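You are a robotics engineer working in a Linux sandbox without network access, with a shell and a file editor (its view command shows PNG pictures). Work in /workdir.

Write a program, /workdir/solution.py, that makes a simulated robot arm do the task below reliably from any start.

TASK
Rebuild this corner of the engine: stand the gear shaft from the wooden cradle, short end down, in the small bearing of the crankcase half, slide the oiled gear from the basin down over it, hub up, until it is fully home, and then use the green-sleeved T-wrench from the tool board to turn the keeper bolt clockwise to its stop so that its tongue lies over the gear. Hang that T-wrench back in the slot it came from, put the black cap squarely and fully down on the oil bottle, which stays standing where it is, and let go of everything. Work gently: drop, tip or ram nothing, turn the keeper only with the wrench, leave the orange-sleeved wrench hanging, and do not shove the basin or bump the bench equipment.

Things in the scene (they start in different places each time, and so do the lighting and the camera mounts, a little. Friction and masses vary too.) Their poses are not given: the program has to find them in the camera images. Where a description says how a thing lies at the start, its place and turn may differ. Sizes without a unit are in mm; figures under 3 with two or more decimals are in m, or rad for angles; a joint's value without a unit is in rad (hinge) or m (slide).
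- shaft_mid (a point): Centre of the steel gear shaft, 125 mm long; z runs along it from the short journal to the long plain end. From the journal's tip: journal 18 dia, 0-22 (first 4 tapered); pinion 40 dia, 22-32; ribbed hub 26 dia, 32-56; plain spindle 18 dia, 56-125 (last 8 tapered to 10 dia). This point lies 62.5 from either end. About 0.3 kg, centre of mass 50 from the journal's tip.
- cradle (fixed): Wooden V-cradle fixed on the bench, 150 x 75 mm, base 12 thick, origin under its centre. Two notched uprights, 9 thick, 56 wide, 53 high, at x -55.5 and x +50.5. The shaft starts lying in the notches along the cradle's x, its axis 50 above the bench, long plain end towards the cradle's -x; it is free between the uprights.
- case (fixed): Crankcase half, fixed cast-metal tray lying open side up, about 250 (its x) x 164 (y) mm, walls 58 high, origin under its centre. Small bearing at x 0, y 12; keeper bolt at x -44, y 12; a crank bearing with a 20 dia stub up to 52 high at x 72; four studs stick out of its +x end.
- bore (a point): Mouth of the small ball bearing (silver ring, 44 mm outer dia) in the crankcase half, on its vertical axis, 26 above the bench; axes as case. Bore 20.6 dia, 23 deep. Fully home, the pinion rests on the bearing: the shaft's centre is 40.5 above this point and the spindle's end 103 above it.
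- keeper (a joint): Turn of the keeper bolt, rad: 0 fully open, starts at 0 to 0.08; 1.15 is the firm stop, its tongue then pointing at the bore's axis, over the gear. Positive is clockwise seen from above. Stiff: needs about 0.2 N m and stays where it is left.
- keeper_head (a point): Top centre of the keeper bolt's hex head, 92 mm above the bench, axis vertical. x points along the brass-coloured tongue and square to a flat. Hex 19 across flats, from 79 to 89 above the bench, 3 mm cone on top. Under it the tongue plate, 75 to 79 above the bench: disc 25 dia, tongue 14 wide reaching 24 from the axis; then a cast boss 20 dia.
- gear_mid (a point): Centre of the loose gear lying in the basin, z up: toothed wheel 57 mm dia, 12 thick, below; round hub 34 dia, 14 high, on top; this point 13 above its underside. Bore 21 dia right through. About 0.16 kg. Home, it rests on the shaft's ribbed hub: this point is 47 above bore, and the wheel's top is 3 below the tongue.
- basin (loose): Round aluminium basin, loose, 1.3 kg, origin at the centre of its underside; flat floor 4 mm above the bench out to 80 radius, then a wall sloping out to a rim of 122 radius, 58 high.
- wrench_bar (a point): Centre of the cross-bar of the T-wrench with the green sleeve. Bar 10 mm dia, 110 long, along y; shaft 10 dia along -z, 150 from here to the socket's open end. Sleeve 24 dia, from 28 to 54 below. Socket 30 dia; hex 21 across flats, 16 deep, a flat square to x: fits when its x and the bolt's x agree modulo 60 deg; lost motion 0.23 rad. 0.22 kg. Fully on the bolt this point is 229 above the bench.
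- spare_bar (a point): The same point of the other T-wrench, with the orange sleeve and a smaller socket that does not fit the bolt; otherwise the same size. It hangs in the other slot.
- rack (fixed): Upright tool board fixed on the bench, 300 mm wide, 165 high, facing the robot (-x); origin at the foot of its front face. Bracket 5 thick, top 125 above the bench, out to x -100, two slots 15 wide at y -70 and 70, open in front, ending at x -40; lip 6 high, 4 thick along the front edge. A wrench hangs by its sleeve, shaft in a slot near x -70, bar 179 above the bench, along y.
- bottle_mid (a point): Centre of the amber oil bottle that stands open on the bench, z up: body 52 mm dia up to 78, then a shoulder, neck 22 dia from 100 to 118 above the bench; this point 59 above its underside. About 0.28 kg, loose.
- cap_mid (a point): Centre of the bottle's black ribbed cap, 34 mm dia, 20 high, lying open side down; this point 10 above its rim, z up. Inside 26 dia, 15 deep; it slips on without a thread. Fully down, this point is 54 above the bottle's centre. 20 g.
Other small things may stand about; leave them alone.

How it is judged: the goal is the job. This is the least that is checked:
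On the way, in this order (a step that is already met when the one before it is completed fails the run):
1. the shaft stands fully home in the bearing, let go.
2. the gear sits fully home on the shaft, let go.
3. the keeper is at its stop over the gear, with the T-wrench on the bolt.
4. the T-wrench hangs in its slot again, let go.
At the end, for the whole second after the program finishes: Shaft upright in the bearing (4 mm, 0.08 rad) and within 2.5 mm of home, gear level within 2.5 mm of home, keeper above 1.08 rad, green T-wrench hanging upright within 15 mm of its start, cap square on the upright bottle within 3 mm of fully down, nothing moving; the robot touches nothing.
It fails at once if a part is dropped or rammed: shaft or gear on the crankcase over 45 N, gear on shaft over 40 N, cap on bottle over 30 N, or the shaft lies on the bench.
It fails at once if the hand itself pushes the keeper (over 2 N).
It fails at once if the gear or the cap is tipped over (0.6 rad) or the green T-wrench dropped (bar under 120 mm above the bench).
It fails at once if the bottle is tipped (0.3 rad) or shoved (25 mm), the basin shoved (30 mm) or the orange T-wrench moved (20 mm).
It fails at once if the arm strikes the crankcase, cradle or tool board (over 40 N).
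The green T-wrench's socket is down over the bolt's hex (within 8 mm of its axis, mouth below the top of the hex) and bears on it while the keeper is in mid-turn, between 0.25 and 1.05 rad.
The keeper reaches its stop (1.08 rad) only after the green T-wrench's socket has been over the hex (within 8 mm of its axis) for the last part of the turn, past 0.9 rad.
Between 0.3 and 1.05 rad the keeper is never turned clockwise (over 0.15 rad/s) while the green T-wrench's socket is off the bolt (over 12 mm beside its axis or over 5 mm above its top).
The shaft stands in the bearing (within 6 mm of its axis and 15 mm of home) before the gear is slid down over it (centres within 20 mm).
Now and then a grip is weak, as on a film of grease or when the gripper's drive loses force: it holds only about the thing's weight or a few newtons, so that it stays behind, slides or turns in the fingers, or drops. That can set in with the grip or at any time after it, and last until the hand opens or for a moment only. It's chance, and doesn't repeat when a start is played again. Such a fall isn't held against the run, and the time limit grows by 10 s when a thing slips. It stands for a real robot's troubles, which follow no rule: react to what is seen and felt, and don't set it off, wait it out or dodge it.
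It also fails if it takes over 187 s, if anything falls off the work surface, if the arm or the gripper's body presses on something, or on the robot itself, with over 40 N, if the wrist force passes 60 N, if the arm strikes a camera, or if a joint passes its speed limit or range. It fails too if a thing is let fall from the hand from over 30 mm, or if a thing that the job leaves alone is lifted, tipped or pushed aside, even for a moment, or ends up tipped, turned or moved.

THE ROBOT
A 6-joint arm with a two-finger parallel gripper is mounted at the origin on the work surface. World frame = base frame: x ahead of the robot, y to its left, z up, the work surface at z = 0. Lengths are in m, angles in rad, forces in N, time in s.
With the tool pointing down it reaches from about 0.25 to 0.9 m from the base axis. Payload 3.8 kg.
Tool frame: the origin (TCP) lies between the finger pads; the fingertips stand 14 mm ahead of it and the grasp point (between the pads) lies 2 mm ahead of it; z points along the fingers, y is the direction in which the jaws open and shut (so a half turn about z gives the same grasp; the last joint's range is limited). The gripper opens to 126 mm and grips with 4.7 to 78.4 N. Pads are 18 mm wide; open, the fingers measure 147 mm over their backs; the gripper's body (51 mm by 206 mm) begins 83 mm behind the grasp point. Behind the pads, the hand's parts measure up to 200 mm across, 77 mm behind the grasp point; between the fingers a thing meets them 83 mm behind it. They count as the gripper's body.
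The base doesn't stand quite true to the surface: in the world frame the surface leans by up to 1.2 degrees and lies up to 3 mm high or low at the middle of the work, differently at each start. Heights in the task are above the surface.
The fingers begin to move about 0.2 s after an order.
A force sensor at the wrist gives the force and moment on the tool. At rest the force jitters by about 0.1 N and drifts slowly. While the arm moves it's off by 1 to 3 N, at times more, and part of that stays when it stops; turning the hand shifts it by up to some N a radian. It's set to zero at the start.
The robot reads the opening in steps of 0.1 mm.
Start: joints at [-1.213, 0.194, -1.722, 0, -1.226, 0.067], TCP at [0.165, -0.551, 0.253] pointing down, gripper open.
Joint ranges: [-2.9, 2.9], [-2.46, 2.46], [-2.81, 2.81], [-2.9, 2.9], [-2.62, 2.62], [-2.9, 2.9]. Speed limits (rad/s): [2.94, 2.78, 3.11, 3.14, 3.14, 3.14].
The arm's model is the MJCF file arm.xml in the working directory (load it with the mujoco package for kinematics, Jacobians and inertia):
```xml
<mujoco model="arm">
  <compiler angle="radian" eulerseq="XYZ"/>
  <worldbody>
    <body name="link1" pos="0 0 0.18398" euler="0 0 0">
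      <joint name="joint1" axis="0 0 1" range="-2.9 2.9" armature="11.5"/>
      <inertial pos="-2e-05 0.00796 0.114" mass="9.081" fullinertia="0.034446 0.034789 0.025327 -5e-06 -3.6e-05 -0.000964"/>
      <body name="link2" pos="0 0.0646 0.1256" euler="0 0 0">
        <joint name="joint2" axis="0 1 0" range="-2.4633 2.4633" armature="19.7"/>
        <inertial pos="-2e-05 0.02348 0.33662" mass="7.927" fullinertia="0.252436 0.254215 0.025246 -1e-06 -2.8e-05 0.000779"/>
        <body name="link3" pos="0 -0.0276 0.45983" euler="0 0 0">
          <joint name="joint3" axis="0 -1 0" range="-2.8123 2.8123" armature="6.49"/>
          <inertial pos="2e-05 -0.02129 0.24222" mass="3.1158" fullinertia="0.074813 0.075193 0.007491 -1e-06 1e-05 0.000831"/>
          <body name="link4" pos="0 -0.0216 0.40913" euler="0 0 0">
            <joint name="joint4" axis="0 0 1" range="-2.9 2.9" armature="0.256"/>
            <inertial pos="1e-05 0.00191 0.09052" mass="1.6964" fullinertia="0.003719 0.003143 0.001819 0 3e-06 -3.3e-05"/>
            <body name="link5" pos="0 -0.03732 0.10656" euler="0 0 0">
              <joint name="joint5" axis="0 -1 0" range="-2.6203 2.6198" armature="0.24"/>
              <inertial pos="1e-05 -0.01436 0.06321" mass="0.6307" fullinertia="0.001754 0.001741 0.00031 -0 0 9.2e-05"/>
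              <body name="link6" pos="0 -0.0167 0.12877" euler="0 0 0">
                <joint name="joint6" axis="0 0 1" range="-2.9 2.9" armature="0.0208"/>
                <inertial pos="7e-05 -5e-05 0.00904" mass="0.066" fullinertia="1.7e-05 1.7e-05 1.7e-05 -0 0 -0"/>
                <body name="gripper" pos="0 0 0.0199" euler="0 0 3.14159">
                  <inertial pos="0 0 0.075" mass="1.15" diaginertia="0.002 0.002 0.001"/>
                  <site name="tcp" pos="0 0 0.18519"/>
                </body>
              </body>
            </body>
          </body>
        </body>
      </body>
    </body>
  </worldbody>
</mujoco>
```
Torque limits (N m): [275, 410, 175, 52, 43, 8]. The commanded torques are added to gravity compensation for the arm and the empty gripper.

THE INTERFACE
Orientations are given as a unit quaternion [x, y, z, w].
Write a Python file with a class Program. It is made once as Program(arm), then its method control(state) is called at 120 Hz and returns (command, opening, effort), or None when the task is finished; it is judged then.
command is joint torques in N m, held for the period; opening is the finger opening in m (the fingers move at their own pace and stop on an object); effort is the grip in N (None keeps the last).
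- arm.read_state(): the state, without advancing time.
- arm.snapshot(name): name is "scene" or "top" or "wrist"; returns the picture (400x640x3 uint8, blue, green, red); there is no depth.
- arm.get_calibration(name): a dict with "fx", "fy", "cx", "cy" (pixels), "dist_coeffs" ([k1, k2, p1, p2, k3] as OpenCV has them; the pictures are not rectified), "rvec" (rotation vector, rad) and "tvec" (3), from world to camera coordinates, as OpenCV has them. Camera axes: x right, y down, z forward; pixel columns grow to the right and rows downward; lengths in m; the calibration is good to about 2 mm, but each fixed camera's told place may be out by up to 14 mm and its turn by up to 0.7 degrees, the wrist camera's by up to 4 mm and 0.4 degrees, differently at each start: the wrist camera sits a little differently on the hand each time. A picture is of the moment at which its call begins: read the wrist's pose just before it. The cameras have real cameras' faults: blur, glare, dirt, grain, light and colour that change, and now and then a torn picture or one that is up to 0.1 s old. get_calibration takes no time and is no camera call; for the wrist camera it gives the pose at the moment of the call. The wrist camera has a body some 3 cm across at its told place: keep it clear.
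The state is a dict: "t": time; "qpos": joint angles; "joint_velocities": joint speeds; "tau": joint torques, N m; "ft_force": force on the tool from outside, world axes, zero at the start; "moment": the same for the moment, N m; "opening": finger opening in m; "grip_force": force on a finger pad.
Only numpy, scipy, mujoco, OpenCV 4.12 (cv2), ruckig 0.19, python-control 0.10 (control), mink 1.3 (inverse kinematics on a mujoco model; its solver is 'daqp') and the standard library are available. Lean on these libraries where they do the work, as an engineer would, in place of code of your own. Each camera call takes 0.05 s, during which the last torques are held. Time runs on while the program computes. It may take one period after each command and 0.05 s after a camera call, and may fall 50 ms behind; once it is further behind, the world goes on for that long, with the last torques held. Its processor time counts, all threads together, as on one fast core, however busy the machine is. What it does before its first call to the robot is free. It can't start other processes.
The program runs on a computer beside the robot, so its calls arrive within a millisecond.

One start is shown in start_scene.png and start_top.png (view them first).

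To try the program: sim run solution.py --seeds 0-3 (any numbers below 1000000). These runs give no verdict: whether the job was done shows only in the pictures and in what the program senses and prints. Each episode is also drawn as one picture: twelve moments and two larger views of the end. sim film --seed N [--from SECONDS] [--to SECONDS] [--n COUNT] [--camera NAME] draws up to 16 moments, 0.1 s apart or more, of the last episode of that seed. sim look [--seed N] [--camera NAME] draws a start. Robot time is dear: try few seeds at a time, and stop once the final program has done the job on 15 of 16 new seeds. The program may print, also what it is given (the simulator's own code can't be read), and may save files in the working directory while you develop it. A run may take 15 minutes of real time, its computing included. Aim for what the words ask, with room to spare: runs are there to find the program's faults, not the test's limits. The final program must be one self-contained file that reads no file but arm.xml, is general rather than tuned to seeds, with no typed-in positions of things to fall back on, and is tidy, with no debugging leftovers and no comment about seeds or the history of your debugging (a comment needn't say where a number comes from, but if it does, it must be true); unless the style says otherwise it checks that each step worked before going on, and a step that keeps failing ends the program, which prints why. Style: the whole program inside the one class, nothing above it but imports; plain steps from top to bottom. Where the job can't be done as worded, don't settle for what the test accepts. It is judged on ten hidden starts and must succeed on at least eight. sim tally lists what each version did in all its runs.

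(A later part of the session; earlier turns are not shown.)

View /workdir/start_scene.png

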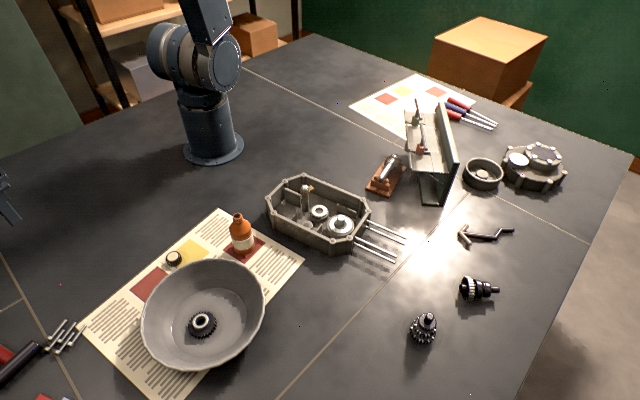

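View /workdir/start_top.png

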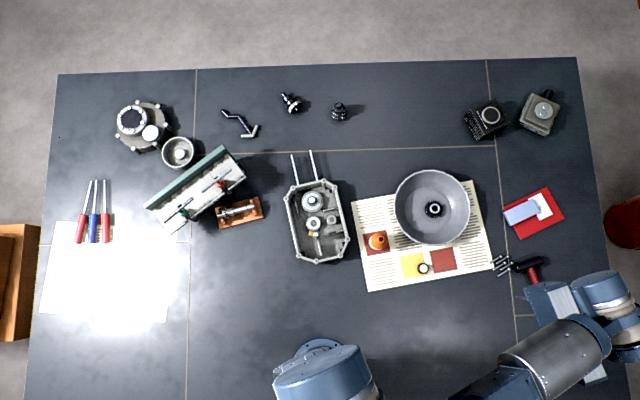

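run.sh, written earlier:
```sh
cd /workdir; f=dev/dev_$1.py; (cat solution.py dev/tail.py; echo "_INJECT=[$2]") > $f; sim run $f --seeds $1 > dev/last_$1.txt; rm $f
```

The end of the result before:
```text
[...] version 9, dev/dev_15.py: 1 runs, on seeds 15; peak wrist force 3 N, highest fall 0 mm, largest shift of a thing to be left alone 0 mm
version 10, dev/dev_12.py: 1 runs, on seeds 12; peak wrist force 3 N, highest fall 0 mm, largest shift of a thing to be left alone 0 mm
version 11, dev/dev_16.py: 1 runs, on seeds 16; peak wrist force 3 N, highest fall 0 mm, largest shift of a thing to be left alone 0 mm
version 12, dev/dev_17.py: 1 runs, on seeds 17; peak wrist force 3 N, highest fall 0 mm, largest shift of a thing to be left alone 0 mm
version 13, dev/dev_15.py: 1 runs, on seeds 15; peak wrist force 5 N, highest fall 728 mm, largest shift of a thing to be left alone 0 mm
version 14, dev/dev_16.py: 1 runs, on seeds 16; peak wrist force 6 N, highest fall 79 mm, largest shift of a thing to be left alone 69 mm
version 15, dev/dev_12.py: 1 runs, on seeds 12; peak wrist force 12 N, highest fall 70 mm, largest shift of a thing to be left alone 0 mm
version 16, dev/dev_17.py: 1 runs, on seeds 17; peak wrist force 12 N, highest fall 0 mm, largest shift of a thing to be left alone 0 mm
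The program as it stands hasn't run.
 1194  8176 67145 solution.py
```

```bash
cd /workdir && cat -n solution.py | sed -n '260,295p;520,860p'
```

```bash
cd /workdir && cat -n solution.py | sed -n '860,1200p'
```

```bash
cd /workdir && (bash dev/run.sh 15 "('shaft',4.0,.5,'drop')" & bash dev/run.sh 16 "('wrench',3.2,.5,'drop')" & bash dev/run.sh 18 "('cap',2.5,.5,'drop')" & bash dev/run.sh 19 "" & wait); for s in 15 16 18 19; do echo == $s; grep -v "detect\|cal \[\|stray\|green" dev/last_$s.txt; done
```

```text
   260	        self.things[name], score = self.refine_widely(self.whole(name), views, found, spread)
   261	        self.note("loose", self.things[name], score)
   262	        self.require(score > 0.33, f"what was taken for the {name} is something else")
   263	        if name in ("gear", "cap"):
   264	            self.origins[name] = self.things[name]
   265	
   266	    def recognise(self, name, views, place):
   267	        """Whether the views show the part at about `place`; if so, its exact pose is noted."""
   268	        if name == "wrench":
   269	            pose, score = self.refine_widely(name, views, place, (5, 4, 1, 0, 0, 0.1))
   270	        elif name == "shaft" and place[2, 2] < 0.9:
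   271	            cradle, _ = self.refine("cradle", views, self.things["cradle"], (3, 3, 0, 0, 0, 0.03))
   272	            fits = [(*self.refine(name, views, way @ self.pose((0, 0, 0.05), (0, -np.pi / 2, 0)) @ self.pose((0, 0, along)),
   273	                                  (0.5, 0.5, 4, 0.01, 0.004, 0)), way)
   274	                    for way in (cradle, cradle @ self.turn(2, np.pi)) for along in (0, -0.006, 0.006)]
   275	            pose, score, self.things["cradle"] = max(fits, key=lambda fit: fit[1])
   276	        elif place[2, 3] > 0.06:
   277	            fits = [self.refine(name, views, self.pose((0, 0, high)) @ place, (2, 2, 4, 0, 0, 0)) for high in (0, 0.007, 0.014)]
   278	            pose, score = max(fits, key=lambda fit: fit[1])
   279	        else:
   280	            pose, score = self.refine_widely(name, views, place, (5, 5, 0.7, 0, 0, 0))
   281	        self.note(name, inv(place) @ pose, score)
   282	        if score > self.SEEN[name]:
   283	            self.things[name] = pose
   284	        return score > self.SEEN[name]
   285	
   286	    def find_loose(self, name, views):
   287	        """The pose of a part that rests on the open bench or in the basin, or None."""
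   288	        yaws, cell = ([0], 0.0015) if name in ("gear", "cap") else (np.radians(np.arange(0, 360, 5)), 0.002)
   289	        fits = [fit for height, tip in self.RESTING[name]
   290	                for fit in self.detect(self.whole(name), views, self.pose((0, 0, height), (0, tip, 0)), yaws, cell)]
   291	        for score, pose in sorted(fits, key=lambda fit: -fit[0]):
   292	            foot = np.array([[*pose[:2, 3], 0.01, 0]])
   293	            if score > 0.65 and all(self.distance(foot, fixed, self.things[fixed]) > 0.005 for fixed in ("case", "cradle", "rack")):
   294	                return pose
   295	
   520	            return None
   521	        except self.Stop as stop:
   522	            self.say(f"giving up: {stop}")
   523	            return None
   524	        return (np.zeros(6) if resting else self.torque(self.arm.read_state())), self.opening, self.effort
   525	
   526	    def torque(self, state):
   527	        """Computed-torque tracking of self.q, with the joints' friction fed forward."""
   528	        speed = (self.q - self.last_q) / self.DT
   529	        accel = np.clip((speed - self.last_speed) / self.DT, -12, 12)
   530	        error = self.last_q - state["qpos"]
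   531	        lag = (speed + self.last_speed) / 2 - state["joint_velocities"]
   532	        self.last_q, self.last_speed = self.q, speed
   533	        self.integral = np.clip(self.integral + 6 * self.DT * error * (abs(error) > 5e-5), -5e-4, 5e-4)
   534	        w = self.BANDWIDTH
   535	        self.data.qpos[:], self.data.qvel[:] = state["qpos"], speed
   536	        self.data.qacc[:] = accel + w * w * (error + self.integral) + 1.6 * w * lag
   537	        mujoco.mj_inverse(self.model, self.data)
   538	        friction = 0.9 * self.DRY_FRICTION * np.clip((speed + 12 * error) / 0.004, -1, 1)
   539	        tau = self.data.qfrc_inverse + friction + self.VISCOUS_FRICTION * speed
   540	        return np.clip(tau, -self.TORQUE_LIMIT, self.TORQUE_LIMIT)
   541	
   542	    def pause(self, seconds):
   543	        """Hold still, then leave the arm to its joints' friction so that it is safe to compute."""
   544	        for _ in range(round(seconds / self.DT) + 2):
   545	            yield
   546	        yield True
   547	
   548	    def halt(self):
   549	        """Brake from whatever speed the arm has."""
   550	        speed = self.last_speed
   551	        for share in np.linspace(1, 0, 2 + int(abs(speed).max() / 4 / self.DT)):
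   552	            self.q = self.q + share * speed * self.DT
   553	            yield
   554	        yield from self.pause(0.1)
   555	
   556	    def wait_for(self, condition, seconds):
   557	        for _ in range(round(seconds / self.DT)):
   558	            if condition():
   559	                break
   560	            yield
   561	        yield from self.pause(0)
   562	
   563	    def set_fingers(self, opening):
   564	        self.opening = opening
   565	        yield from self.wait_for(lambda: abs(self.state["opening"] - opening) < 0.002, 1.5)
   566	        self.require(abs(self.state["opening"] - opening) < 0.003, "the fingers do not move")
   567	
   568	    def ramp(self, seconds):
   569	        """Jerk-limited progress from 0 to 1, per control period, at a top rate of 1 / seconds."""
   570	        rate = 1 / max(seconds, 0.02)
   571	        order, path = ruckig.InputParameter(1), ruckig.Trajectory(1)
   572	        order.current_position, order.target_position = [0], [1]
   573	        order.max_velocity, order.max_acceleration, order.max_jerk = [rate], [3 * rate], [20 * rate]
   574	        ruckig.Ruckig(1).calculate(order, path)
   575	        return [path.at_time(min(t, path.duration))[0][0] for t in np.arange(self.DT, path.duration + self.DT, self.DT)]
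   576	
   577	    def felt(self, periods=3):
   578	        """Mean force and moment on the tool over the last few periods."""
   579	        return np.mean(list(self.wrenches)[-periods:], axis=0)
   580	
   581	    def watch(self, tare, max_force):
   582	        """Notice a lost part, a sagging grip and a collision."""
   583	        if self.held and self.state["opening"] < self.grip_width - 0.005:
   584	            name, self.held = self.held, None
   585	            self.things[name], self.opening = self.hand() @ self.in_hand, self.grip_width + 0.016
   586	            raise self.Setback(f"the {name} has slipped out of the fingers")
   587	        if self.held and self.state["grip_force"] < 0.9 * self.effort:
   588	            self.weakened = True
   589	            self.require(not self.over_rest, f"the grip on the {self.held} is weak")
   590	        self.require(norm((self.felt() - tare)[:3]) < max_force, "the hand has run into something")
   591	
   592	    def ease_off(self):
   593	        """Back away from whatever pushes on the hand."""
   594	        hand = self.aim()
   595	        for _ in range(120):
   596	            force = self.felt()[:3]
   597	            if norm(force) < 7:
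   598	                break
   599	            hand[:3, 3] += 0.01 * self.DT * force / norm(force)
   600	            self.q = self.solve_ik(hand, self.q, 1)
   601	            yield
   602	        yield from self.pause(0.1)
   603	
   604	    def move(self, goal, speed, max_force=20):
   605	        """Straight line of the hand to `goal`."""
   606	        start, tare = self.aim(), self.felt(8)
   607	        shift, turn = goal[:3, 3] - start[:3, 3], self.rotation(inv(start) @ goal)
   608	        for u in self.ramp(max(norm(shift) / speed, norm(turn) / 0.7)):
   609	            self.q = self.solve_ik(self.pose(u * shift) @ start @ self.pose(turn=u * turn), self.q, 1)
   610	            yield
   611	            self.watch(tare, max_force)
   612	        yield from self.pause(0)
   613	
   614	    def travel(self, goal):
   615	        """Move to the joint angles `goal` by a clear path, slowly if there is a load."""
   616	        tare = self.felt(8)
   617	        self.require(np.all(abs(goal) < self.model.jnt_range[:, 1] - 0.02), "the pose is beyond a joint's range")
   618	        for leg in self.plan_path(goal):
   619	            seconds = np.max(abs(np.diff(leg, axis=0)) / self.JOINT_SPEED) * (len(leg) - 1)
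   620	            if self.held:
   621	                seconds = max(1.3 * seconds, norm((self.tool(leg[-1]) - self.tool(leg[0]))[:3, 3]) / 0.22)
   622	            for self.q in make_interp_spline(np.linspace(0, 1, len(leg)), leg)(self.ramp(seconds)):
   623	                yield
   624	                self.watch(tare, 20)
   625	        yield from self.pause(0)
   626	
   627	    def give_way(self, force):
   628	        """Sideways speed that eases a sideways force."""
   629	        size = norm(force[:2])
   630	        return np.r_[force[:2] / max(size, 1e-6) * min(0.0012 * max(size - 1.2, 0), 0.008), 0]
   631	
   632	    def press(self, depth, force, snag=0.0):
   633	        """Go down, giving way sideways, until `force` holds the hand up or it is well past `depth`."""
   634	        yield from self.pause(0.12)
   635	        hand, tare = self.aim(), self.felt(12)
   636	        top, speed, firm = hand[2, 3], 0.0, 0
   637	        for _ in range(round(9 / self.DT)):
   638	            gone, felt = top - hand[2, 3], self.felt() - tare
   639	            fastest = 0.035 if snag < gone < depth - 0.007 else 0.010
   640	            speed = min(fastest * np.clip(1 - felt[2] / force, -0.5, 1), speed + 0.15 * self.DT)
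   641	            hand[:3, 3] += (self.give_way(felt) - speed * self.UP) * self.DT
   642	            self.q = self.solve_ik(hand, self.q, 1)
   643	            yield
   644	            self.watch(tare, 25)
   645	            firm = firm + 1 if felt[2] > 0.7 * force else 0
   646	            if firm > 20 or gone > depth + 0.004:
   647	                break
   648	        yield from self.pause(0)
   649	
   650	    def twist(self):
   651	        """Turn the hand clockwise, giving way sideways, until the torque rises at the keeper's stop.
   652	        self.keeper follows the turn from where the socket bites."""
   653	        yield from self.pause(0.12)
   654	        hand, tare, start = self.aim(), self.felt(12), self.keeper
   655	        turned, speed, bite, running = 0.0, 0.0, None, []
   656	        while self.keeper < self.KEEPER_STOP + 0.16:
   657	            felt = self.felt(5) - tare
   658	            if bite is None:
   659	                self.require(turned < 0.7, "the socket does not bite on the bolt")
   660	                bite = turned if felt[5] > 0.09 else None
   661	            else:
   662	                self.keeper = start + turned - bite
   663	                if turned > bite + 0.1:
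   664	                    running.append(felt[5])
   665	                rise = felt[5] - np.median(running) if len(running) > 12 else 0
   666	                if felt[5] > 0.6 or (rise > 0.05 and self.keeper > self.KEEPER_STOP - 0.03):
   667	                    break
   668	            speed = min(0.55 if self.keeper < self.KEEPER_STOP - 0.08 else 0.2, speed + 2 * self.DT)
   669	            turned += speed * self.DT
   670	            hand = self.pose(self.give_way(felt) * self.DT) @ hand @ self.turn(2, speed * self.DT)
   671	            self.q = self.solve_ik(hand, self.q, 1)
   672	            yield
   673	            self.watch(tare, 25)
   674	        self.note("twist", np.eye(4), (turned, bite, self.keeper, np.median(running), felt[5]))
   675	        self.keeper = min(self.keeper, self.KEEPER_STOP)
   676	        yield from self.halt()
   677	
   678	    # ------------------------------------------------------------------ kinematics and clearance
   679	
   680	    def build_solids(self):
   681	        """Rough shapes for keeping clear: blocks (centre, half sizes, rounding of the upright edges)
   682	        for the things, and points (place, radius) for whatever moves with the arm."""
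   683	
   684	        def box(x0, x1, y0, y1, z0, z1, rounding=0):
   685	            return np.array([x0 + x1, y0 + y1, z0 + z1, x1 - x0, y1 - y0, z1 - z0, 2 * rounding]) / 2000
   686	
   687	        def post(radius, z0, z1, x=0, y=0):
   688	            return box(x - radius, x + radius, y - radius, y + radius, z0, z1, radius)
   689	
   690	        def skin(*limits):
   691	            sides = [np.linspace(lo, hi, 2 + int((hi - lo) / 13)) for lo, hi in zip(limits[::2], limits[1::2])]
   692	            return [(*p, 0) for p in product(*sides) if any(v in (side[0], side[-1]) for v, side in zip(p, sides))]
   693	
   694	        def beads(radius, a, b):
   695	            return [(*p, radius) for p in np.linspace(a, b, 2 + int(norm(np.subtract(a, b)) / radius * 2))]
   696	
   697	        def hoop(radius, z):
   698	            return [(radius * np.cos(a), radius * np.sin(a), z, 0) for a in np.arange(16) * np.pi / 8]
   699	
   700	        self.blocks = {name: np.array(blocks) for name, blocks in {
   701	            "bench": [box(-200, 1200, -1000, 1000, -100, 0)],
   702	            "case": [box(-132, 132, -89, 89, 0, 59.5, 48), post(14, 0, 92, -44, 12), box(125, 250, -40, 40, 0, 50)],
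   703	            "rack": [box(0, 16, -150, 150, 0, 165), box(-100, 0, -145, 145, 118, 131), box(-86, -54, -127, 127, 174, 184),
   704	                     box(-92, -50, 54, 86, 25, 155, 15), box(-92, -50, -86, -54, 25, 155, 15)],
   705	            "cradle": [box(-75, 75, -38, 38, 0, 12), box(-60, -51, -28, 28, 0, 53), box(46, 55, -28, 28, 0, 53)],
   706	            "basin": [post(124, 0, 59)],
   707	            "bottle": [post(27, -59, 33), post(15, 33, 59)],
   708	            "shaft": [post(9, -62.5, 62.5), post(20, -40.5, -30.5)],
   709	            "gear": [post(28.5, -13, -1), post(17, -1, 13)],
   710	            "wrench": [box(-5, 5, -55, 55, -5, 5), post(15, -150, -28)],
   711	            "cap": [post(17, -10, 10)],
   712	            "stray": [post(35, 0, 115)],
   713	        }.items()}
   714	        self.points = {name: np.array(points) / 1000 for name, points in {
   715	            "forearm": beads(65, (0, 0, -300), (0, 0, 100)) + [(0, -37, 107, 95)],
   716	            "hand": skin(-26, 26, -103, 103, -185, -75) + beads(45, (0, 0, -300), (0, 0, -210)) + [(68, 20, -165, 24)],
   717	            "finger": skin(-10, 10, 0, 11, -30, 14) + skin(-13, 13, 0, 24, -75, -25),
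   718	            "shaft": beads(9, (0, 0, -54), (0, 0, 54)) + hoop(20, -40) + hoop(20, -31),
   719	            "gear": hoop(28.5, -13) + hoop(28.5, -1) + hoop(12, -13),
   720	            "wrench": beads(5, (0, -50, 0), (0, 50, 0)) + beads(15, (0, 0, -135), (0, 0, -35)) + hoop(15, -150),
   721	            "cap": hoop(17, -10) + hoop(17, 10),
   722	        }.items()}
   723	
   724	    def tool(self, q):
   725	        """The tool's pose in the world frame."""
   726	        self.data.qpos[:] = q
   727	        mujoco.mj_kinematics(self.model, self.data)
   728	        pose = np.eye(4)
   729	        pose[:3] = np.c_[self.data.site_xmat[0].reshape(3, 3), self.data.site_xpos[0]]
   730	        return pose
   731	
   732	    def hand(self, q=None):
   733	        return inv(self.bench(self.cal)) @ self.tool(self.state["qpos"] if q is None else q)
   734	
   735	    def aim(self):
   736	        """The pose at which the hand is being held."""
   737	        return self.hand(self.q)
   738	
   739	    def solve_ik(self, hand, q, rounds):
   740	        self.ik.update(q)
   741	        self.ik_task.set_target(mink.SE3.from_matrix(self.bench(self.cal) @ hand))
   742	        for _ in range(rounds):
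   743	            step = mink.solve_ik(self.ik, [self.ik_task], 1.0, "daqp", 1e-8, limits=[])
   744	            self.ik.integrate_inplace(step, min(1.0, 0.6 / max(abs(step).max(), 1e-9)))
   745	            if abs(step).max() < 1e-3:
   746	                break
   747	        return self.ik.q.copy()
   748	
   749	    def comfortable(self, q):
   750	        """Away from the joint limits, from the wrist's singularity and from folding onto the base."""
   751	        return abs(q[4]) > 0.22 and q[2] > -2.6 and np.all(abs(q) < self.model.jnt_range[:, 1] - 0.08)
   752	
   753	    def postures(self, hand):
   754	        """The comfortable elbow-up joint angles for a hand pose; the wrist can bend either way."""
   755	        wrist = self.at(hand, (0, 0, -334))
   756	        q = np.array([np.arctan2(wrist[1], wrist[0]), 0.2, -1.8, 0, -1.15, 0])
   757	        q[5] = self.yaw(inv(self.hand(q)) @ hand)
   758	        q = self.solve_ik(hand, q, 14)
   759	        other = self.solve_ik(hand, np.r_[q[:3], q[3] + np.pi, -q[4], q[5] + np.pi], 6) if abs(q[3]) > 0.3 else None
   760	        both = [(joints + np.pi) % (2 * np.pi) - np.pi for joints in (q, other) if joints is not None]
   761	        return [q for q in both if self.comfortable(q) and norm(self.hand(q) - hand) < 1e-3]
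   762	
   763	    def distance(self, points, name, pose):
   764	        """Least distance from points (place, radius) to a thing's blocks; negative inside."""
   765	        blocks = self.blocks[name][:, None]
   766	        out = abs((points[:, :3] - pose[:3, 3]) @ pose[:3, :3] - blocks[..., :3]) - blocks[..., 3:6]
   767	        x, y, z = out[..., 0] + blocks[..., 6], out[..., 1] + blocks[..., 6], out[..., 2]
   768	        side = np.hypot(np.maximum(x, 0), np.maximum(y, 0)) - blocks[..., 6]
   769	        apart = np.hypot(np.maximum(side, 0), np.maximum(z, 0)) + np.minimum(np.maximum(side, z), 0)
   770	        return np.min(apart - points[:, 3])
   771	
   772	    def clearance(self, hand, opening, touch=(), carrying=True, q=None):
   773	        """Room, up to 30 mm, around the hand, and around the forearm if q is given. Fingers and load
   774	        are placed more exactly, so their room counts double; they may touch the things in `touch`."""
   775	
   776	        def placed(name, pose):
   777	            points = np.c_[self.points[name][:, :3] @ pose[:3, :3].T + pose[:3, 3], self.points[name][:, 3]]
   778	            return points[points[:, 2] - points[:, 3] < 0.27]
   779	
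   780	        least, body = 0.03, [placed("hand", hand)]
   781	        if q is not None:
   782	            to_bench, link = hand @ inv(self.tool(q)), self.data.body("link4")
   783	            body.append(placed("forearm", to_bench @ np.r_[np.c_[link.xmat.reshape(3, 3), link.xpos], [[0, 0, 0, 1]]]))
   784	            least = np.min(body[1][:, 2] - body[1][:, 3] - 0.07, initial=least)  # stay above the bench's clutter
   785	        ends = [placed("finger", hand @ self.turn(2, side) @ self.pose((0, opening / 2, 0))) for side in (0, np.pi)]
   786	        if self.held and carrying:
   787	            ends.append(placed(self.held, hand @ self.in_hand))
   788	        for points, worth, skip in ((np.vstack(body), 1, ()), (np.vstack(ends), 2, touch)):
   789	            for name, pose in [*self.things.items(), *(("stray", pose) for pose in self.strays)]:
   790	                if len(points) and name != self.held and name not in skip:
   791	                    least = min(least, worth * self.distance(points, name, pose))
   792	        return least
   793	
   794	    def choose(self, hands, costs=None, opening=None, touch=(), approach=0.0, carrying=True, then=0.0):
   795	        """The handiest of some hand poses, and its joint angles. The ways back and up by `approach` must
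   796	        be clear as well, and the last joint must have room to turn the hand by `then` about the vertical."""
   797	        opening = max(self.opening, self.state["opening"]) if opening is None else opening
   798	        best = (np.inf,)
   799	
   800	        def tight(room):
   801	            return 250 * max(0.016 - room, 0) + 10 * (0.03 - room)
   802	
   803	        for hand, base in sorted(zip(hands, costs or [0] * len(hands)), key=lambda pair: pair[1]):
   804	            room = self.clearance(hand, opening, touch, carrying) if base < best[0] else 0
   805	            if room < 0.003 or base + tight(room) > best[0]:
   806	                continue
   807	            way = [hand] + [pose for far in (approach / 2, approach) if far
   808	                            for pose in (hand @ self.pose((0, 0, -far)), self.pose((0, 0, 0.7 * far)) @ hand)]
   809	            for q in self.postures(hand):
   810	                cost = base + 0.5 * np.max(abs(q - self.q) / self.JOINT_SPEED) + (q[4] > 0) + 8 * max(abs(q[5]) - 2.6, 0)
   811	                if cost + tight(room) > best[0] or abs(q[5] - then) > 2.82:
   812	                    continue
   813	                joints = [self.solve_ik(pose, q, 4) for pose in way]
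   814	                least = min(self.clearance(pose, opening, touch, carrying, at) for pose, at in zip(way, joints))
   815	                if least >= 0.003 and cost + tight(least) < best[0] and all(map(self.comfortable, joints)):
   816	                    best = cost + tight(least), hand, q
   817	        self.require(len(best) > 1, "there is no clear pose for the hand")
   818	        return best[1:]
   819	
   820	    def leg(self, a, b):
   821	        """Evenly spaced joint angles from a to b. While the hand tilts a load, the first three
   822	        joints keep the load on a straight line, so that it is not swung about."""
   823	        path, ends = np.linspace(a, b, 4 + int(abs(b - a).max() / 0.04)), (self.tool(a), self.tool(b))
   824	        if self.held and max(end[2, 2] for end in ends) > -0.98:
   825	            jacobian, bend = np.zeros((3, 6)), np.zeros(3)
   826	            for q, spot in zip(path[1:-1], np.linspace(*ends, len(path))[1:, :3, 3]):
   827	                for _ in range(3):
   828	                    miss = spot - self.tool(q + np.r_[bend, 0, 0, 0])[:3, 3]
   829	                    mujoco.mj_comPos(self.model, self.data)
   830	                    mujoco.mj_jacSite(self.model, self.data, jacobian, None, 0)
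   831	                    bend += np.linalg.lstsq(jacobian[:, :3], miss, rcond=0.02)[0]
   832	                q[:3] += bend
   833	        return path
   834	
   835	    def plan_path(self, goal):
   836	        """Legs to `goal`: straight there, or else up (and back) from both ends and across, as low as is clear."""
   837	        opening = max(self.opening, self.state["opening"])
   838	        limit = self.model.jnt_range[:, 1] - 0.05
   839	        ends = (self.q, goal)
   840	
   841	        def room(q):
   842	            return self.clearance(self.hand(q), opening, q=q)
   843	
   844	        def clear(leg, wanted):
   845	            smooth = abs(np.diff(leg, axis=0)).max() < 0.15 and leg[:, 2].min() > -2.68
   846	            return smooth and all(room(q) >= wanted for q in leg[1:])
   847	
   848	        def rises(q, height):
   849	            """The clear legs that lead up from q to `height`."""
   850	            hand = self.hand(q)
   851	            rise, back = height - hand[2, 3], hand[:3, 2] * (-1, -1, 0)
   852	            if rise < 0.002:
   853	                return [q[None]]
   854	            lifts = [self.pose(rise * (self.UP + share * back)) for share in ((0, 1) if norm(back) > 0.2 else (0,))]
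   855	            legs = [self.leg(q, np.clip(self.solve_ik(lift @ hand, q, 8), -limit, limit)) for lift in lifts]
   856	            return [leg for leg in legs if clear(leg, min(0.016, room(q) - 0.002, 0.6 * room(q)))]
   857	
   858	        wanted = max(min(0.02, *(room(q) - 0.002 for q in ends)), 0.008)
   859	        # A load crosses no lower than where it is going, in case it slides or swings down in the fingers.
   860	        lowest = (max if self.held else min)(self.hand(q)[2, 3] for q in ends)
```

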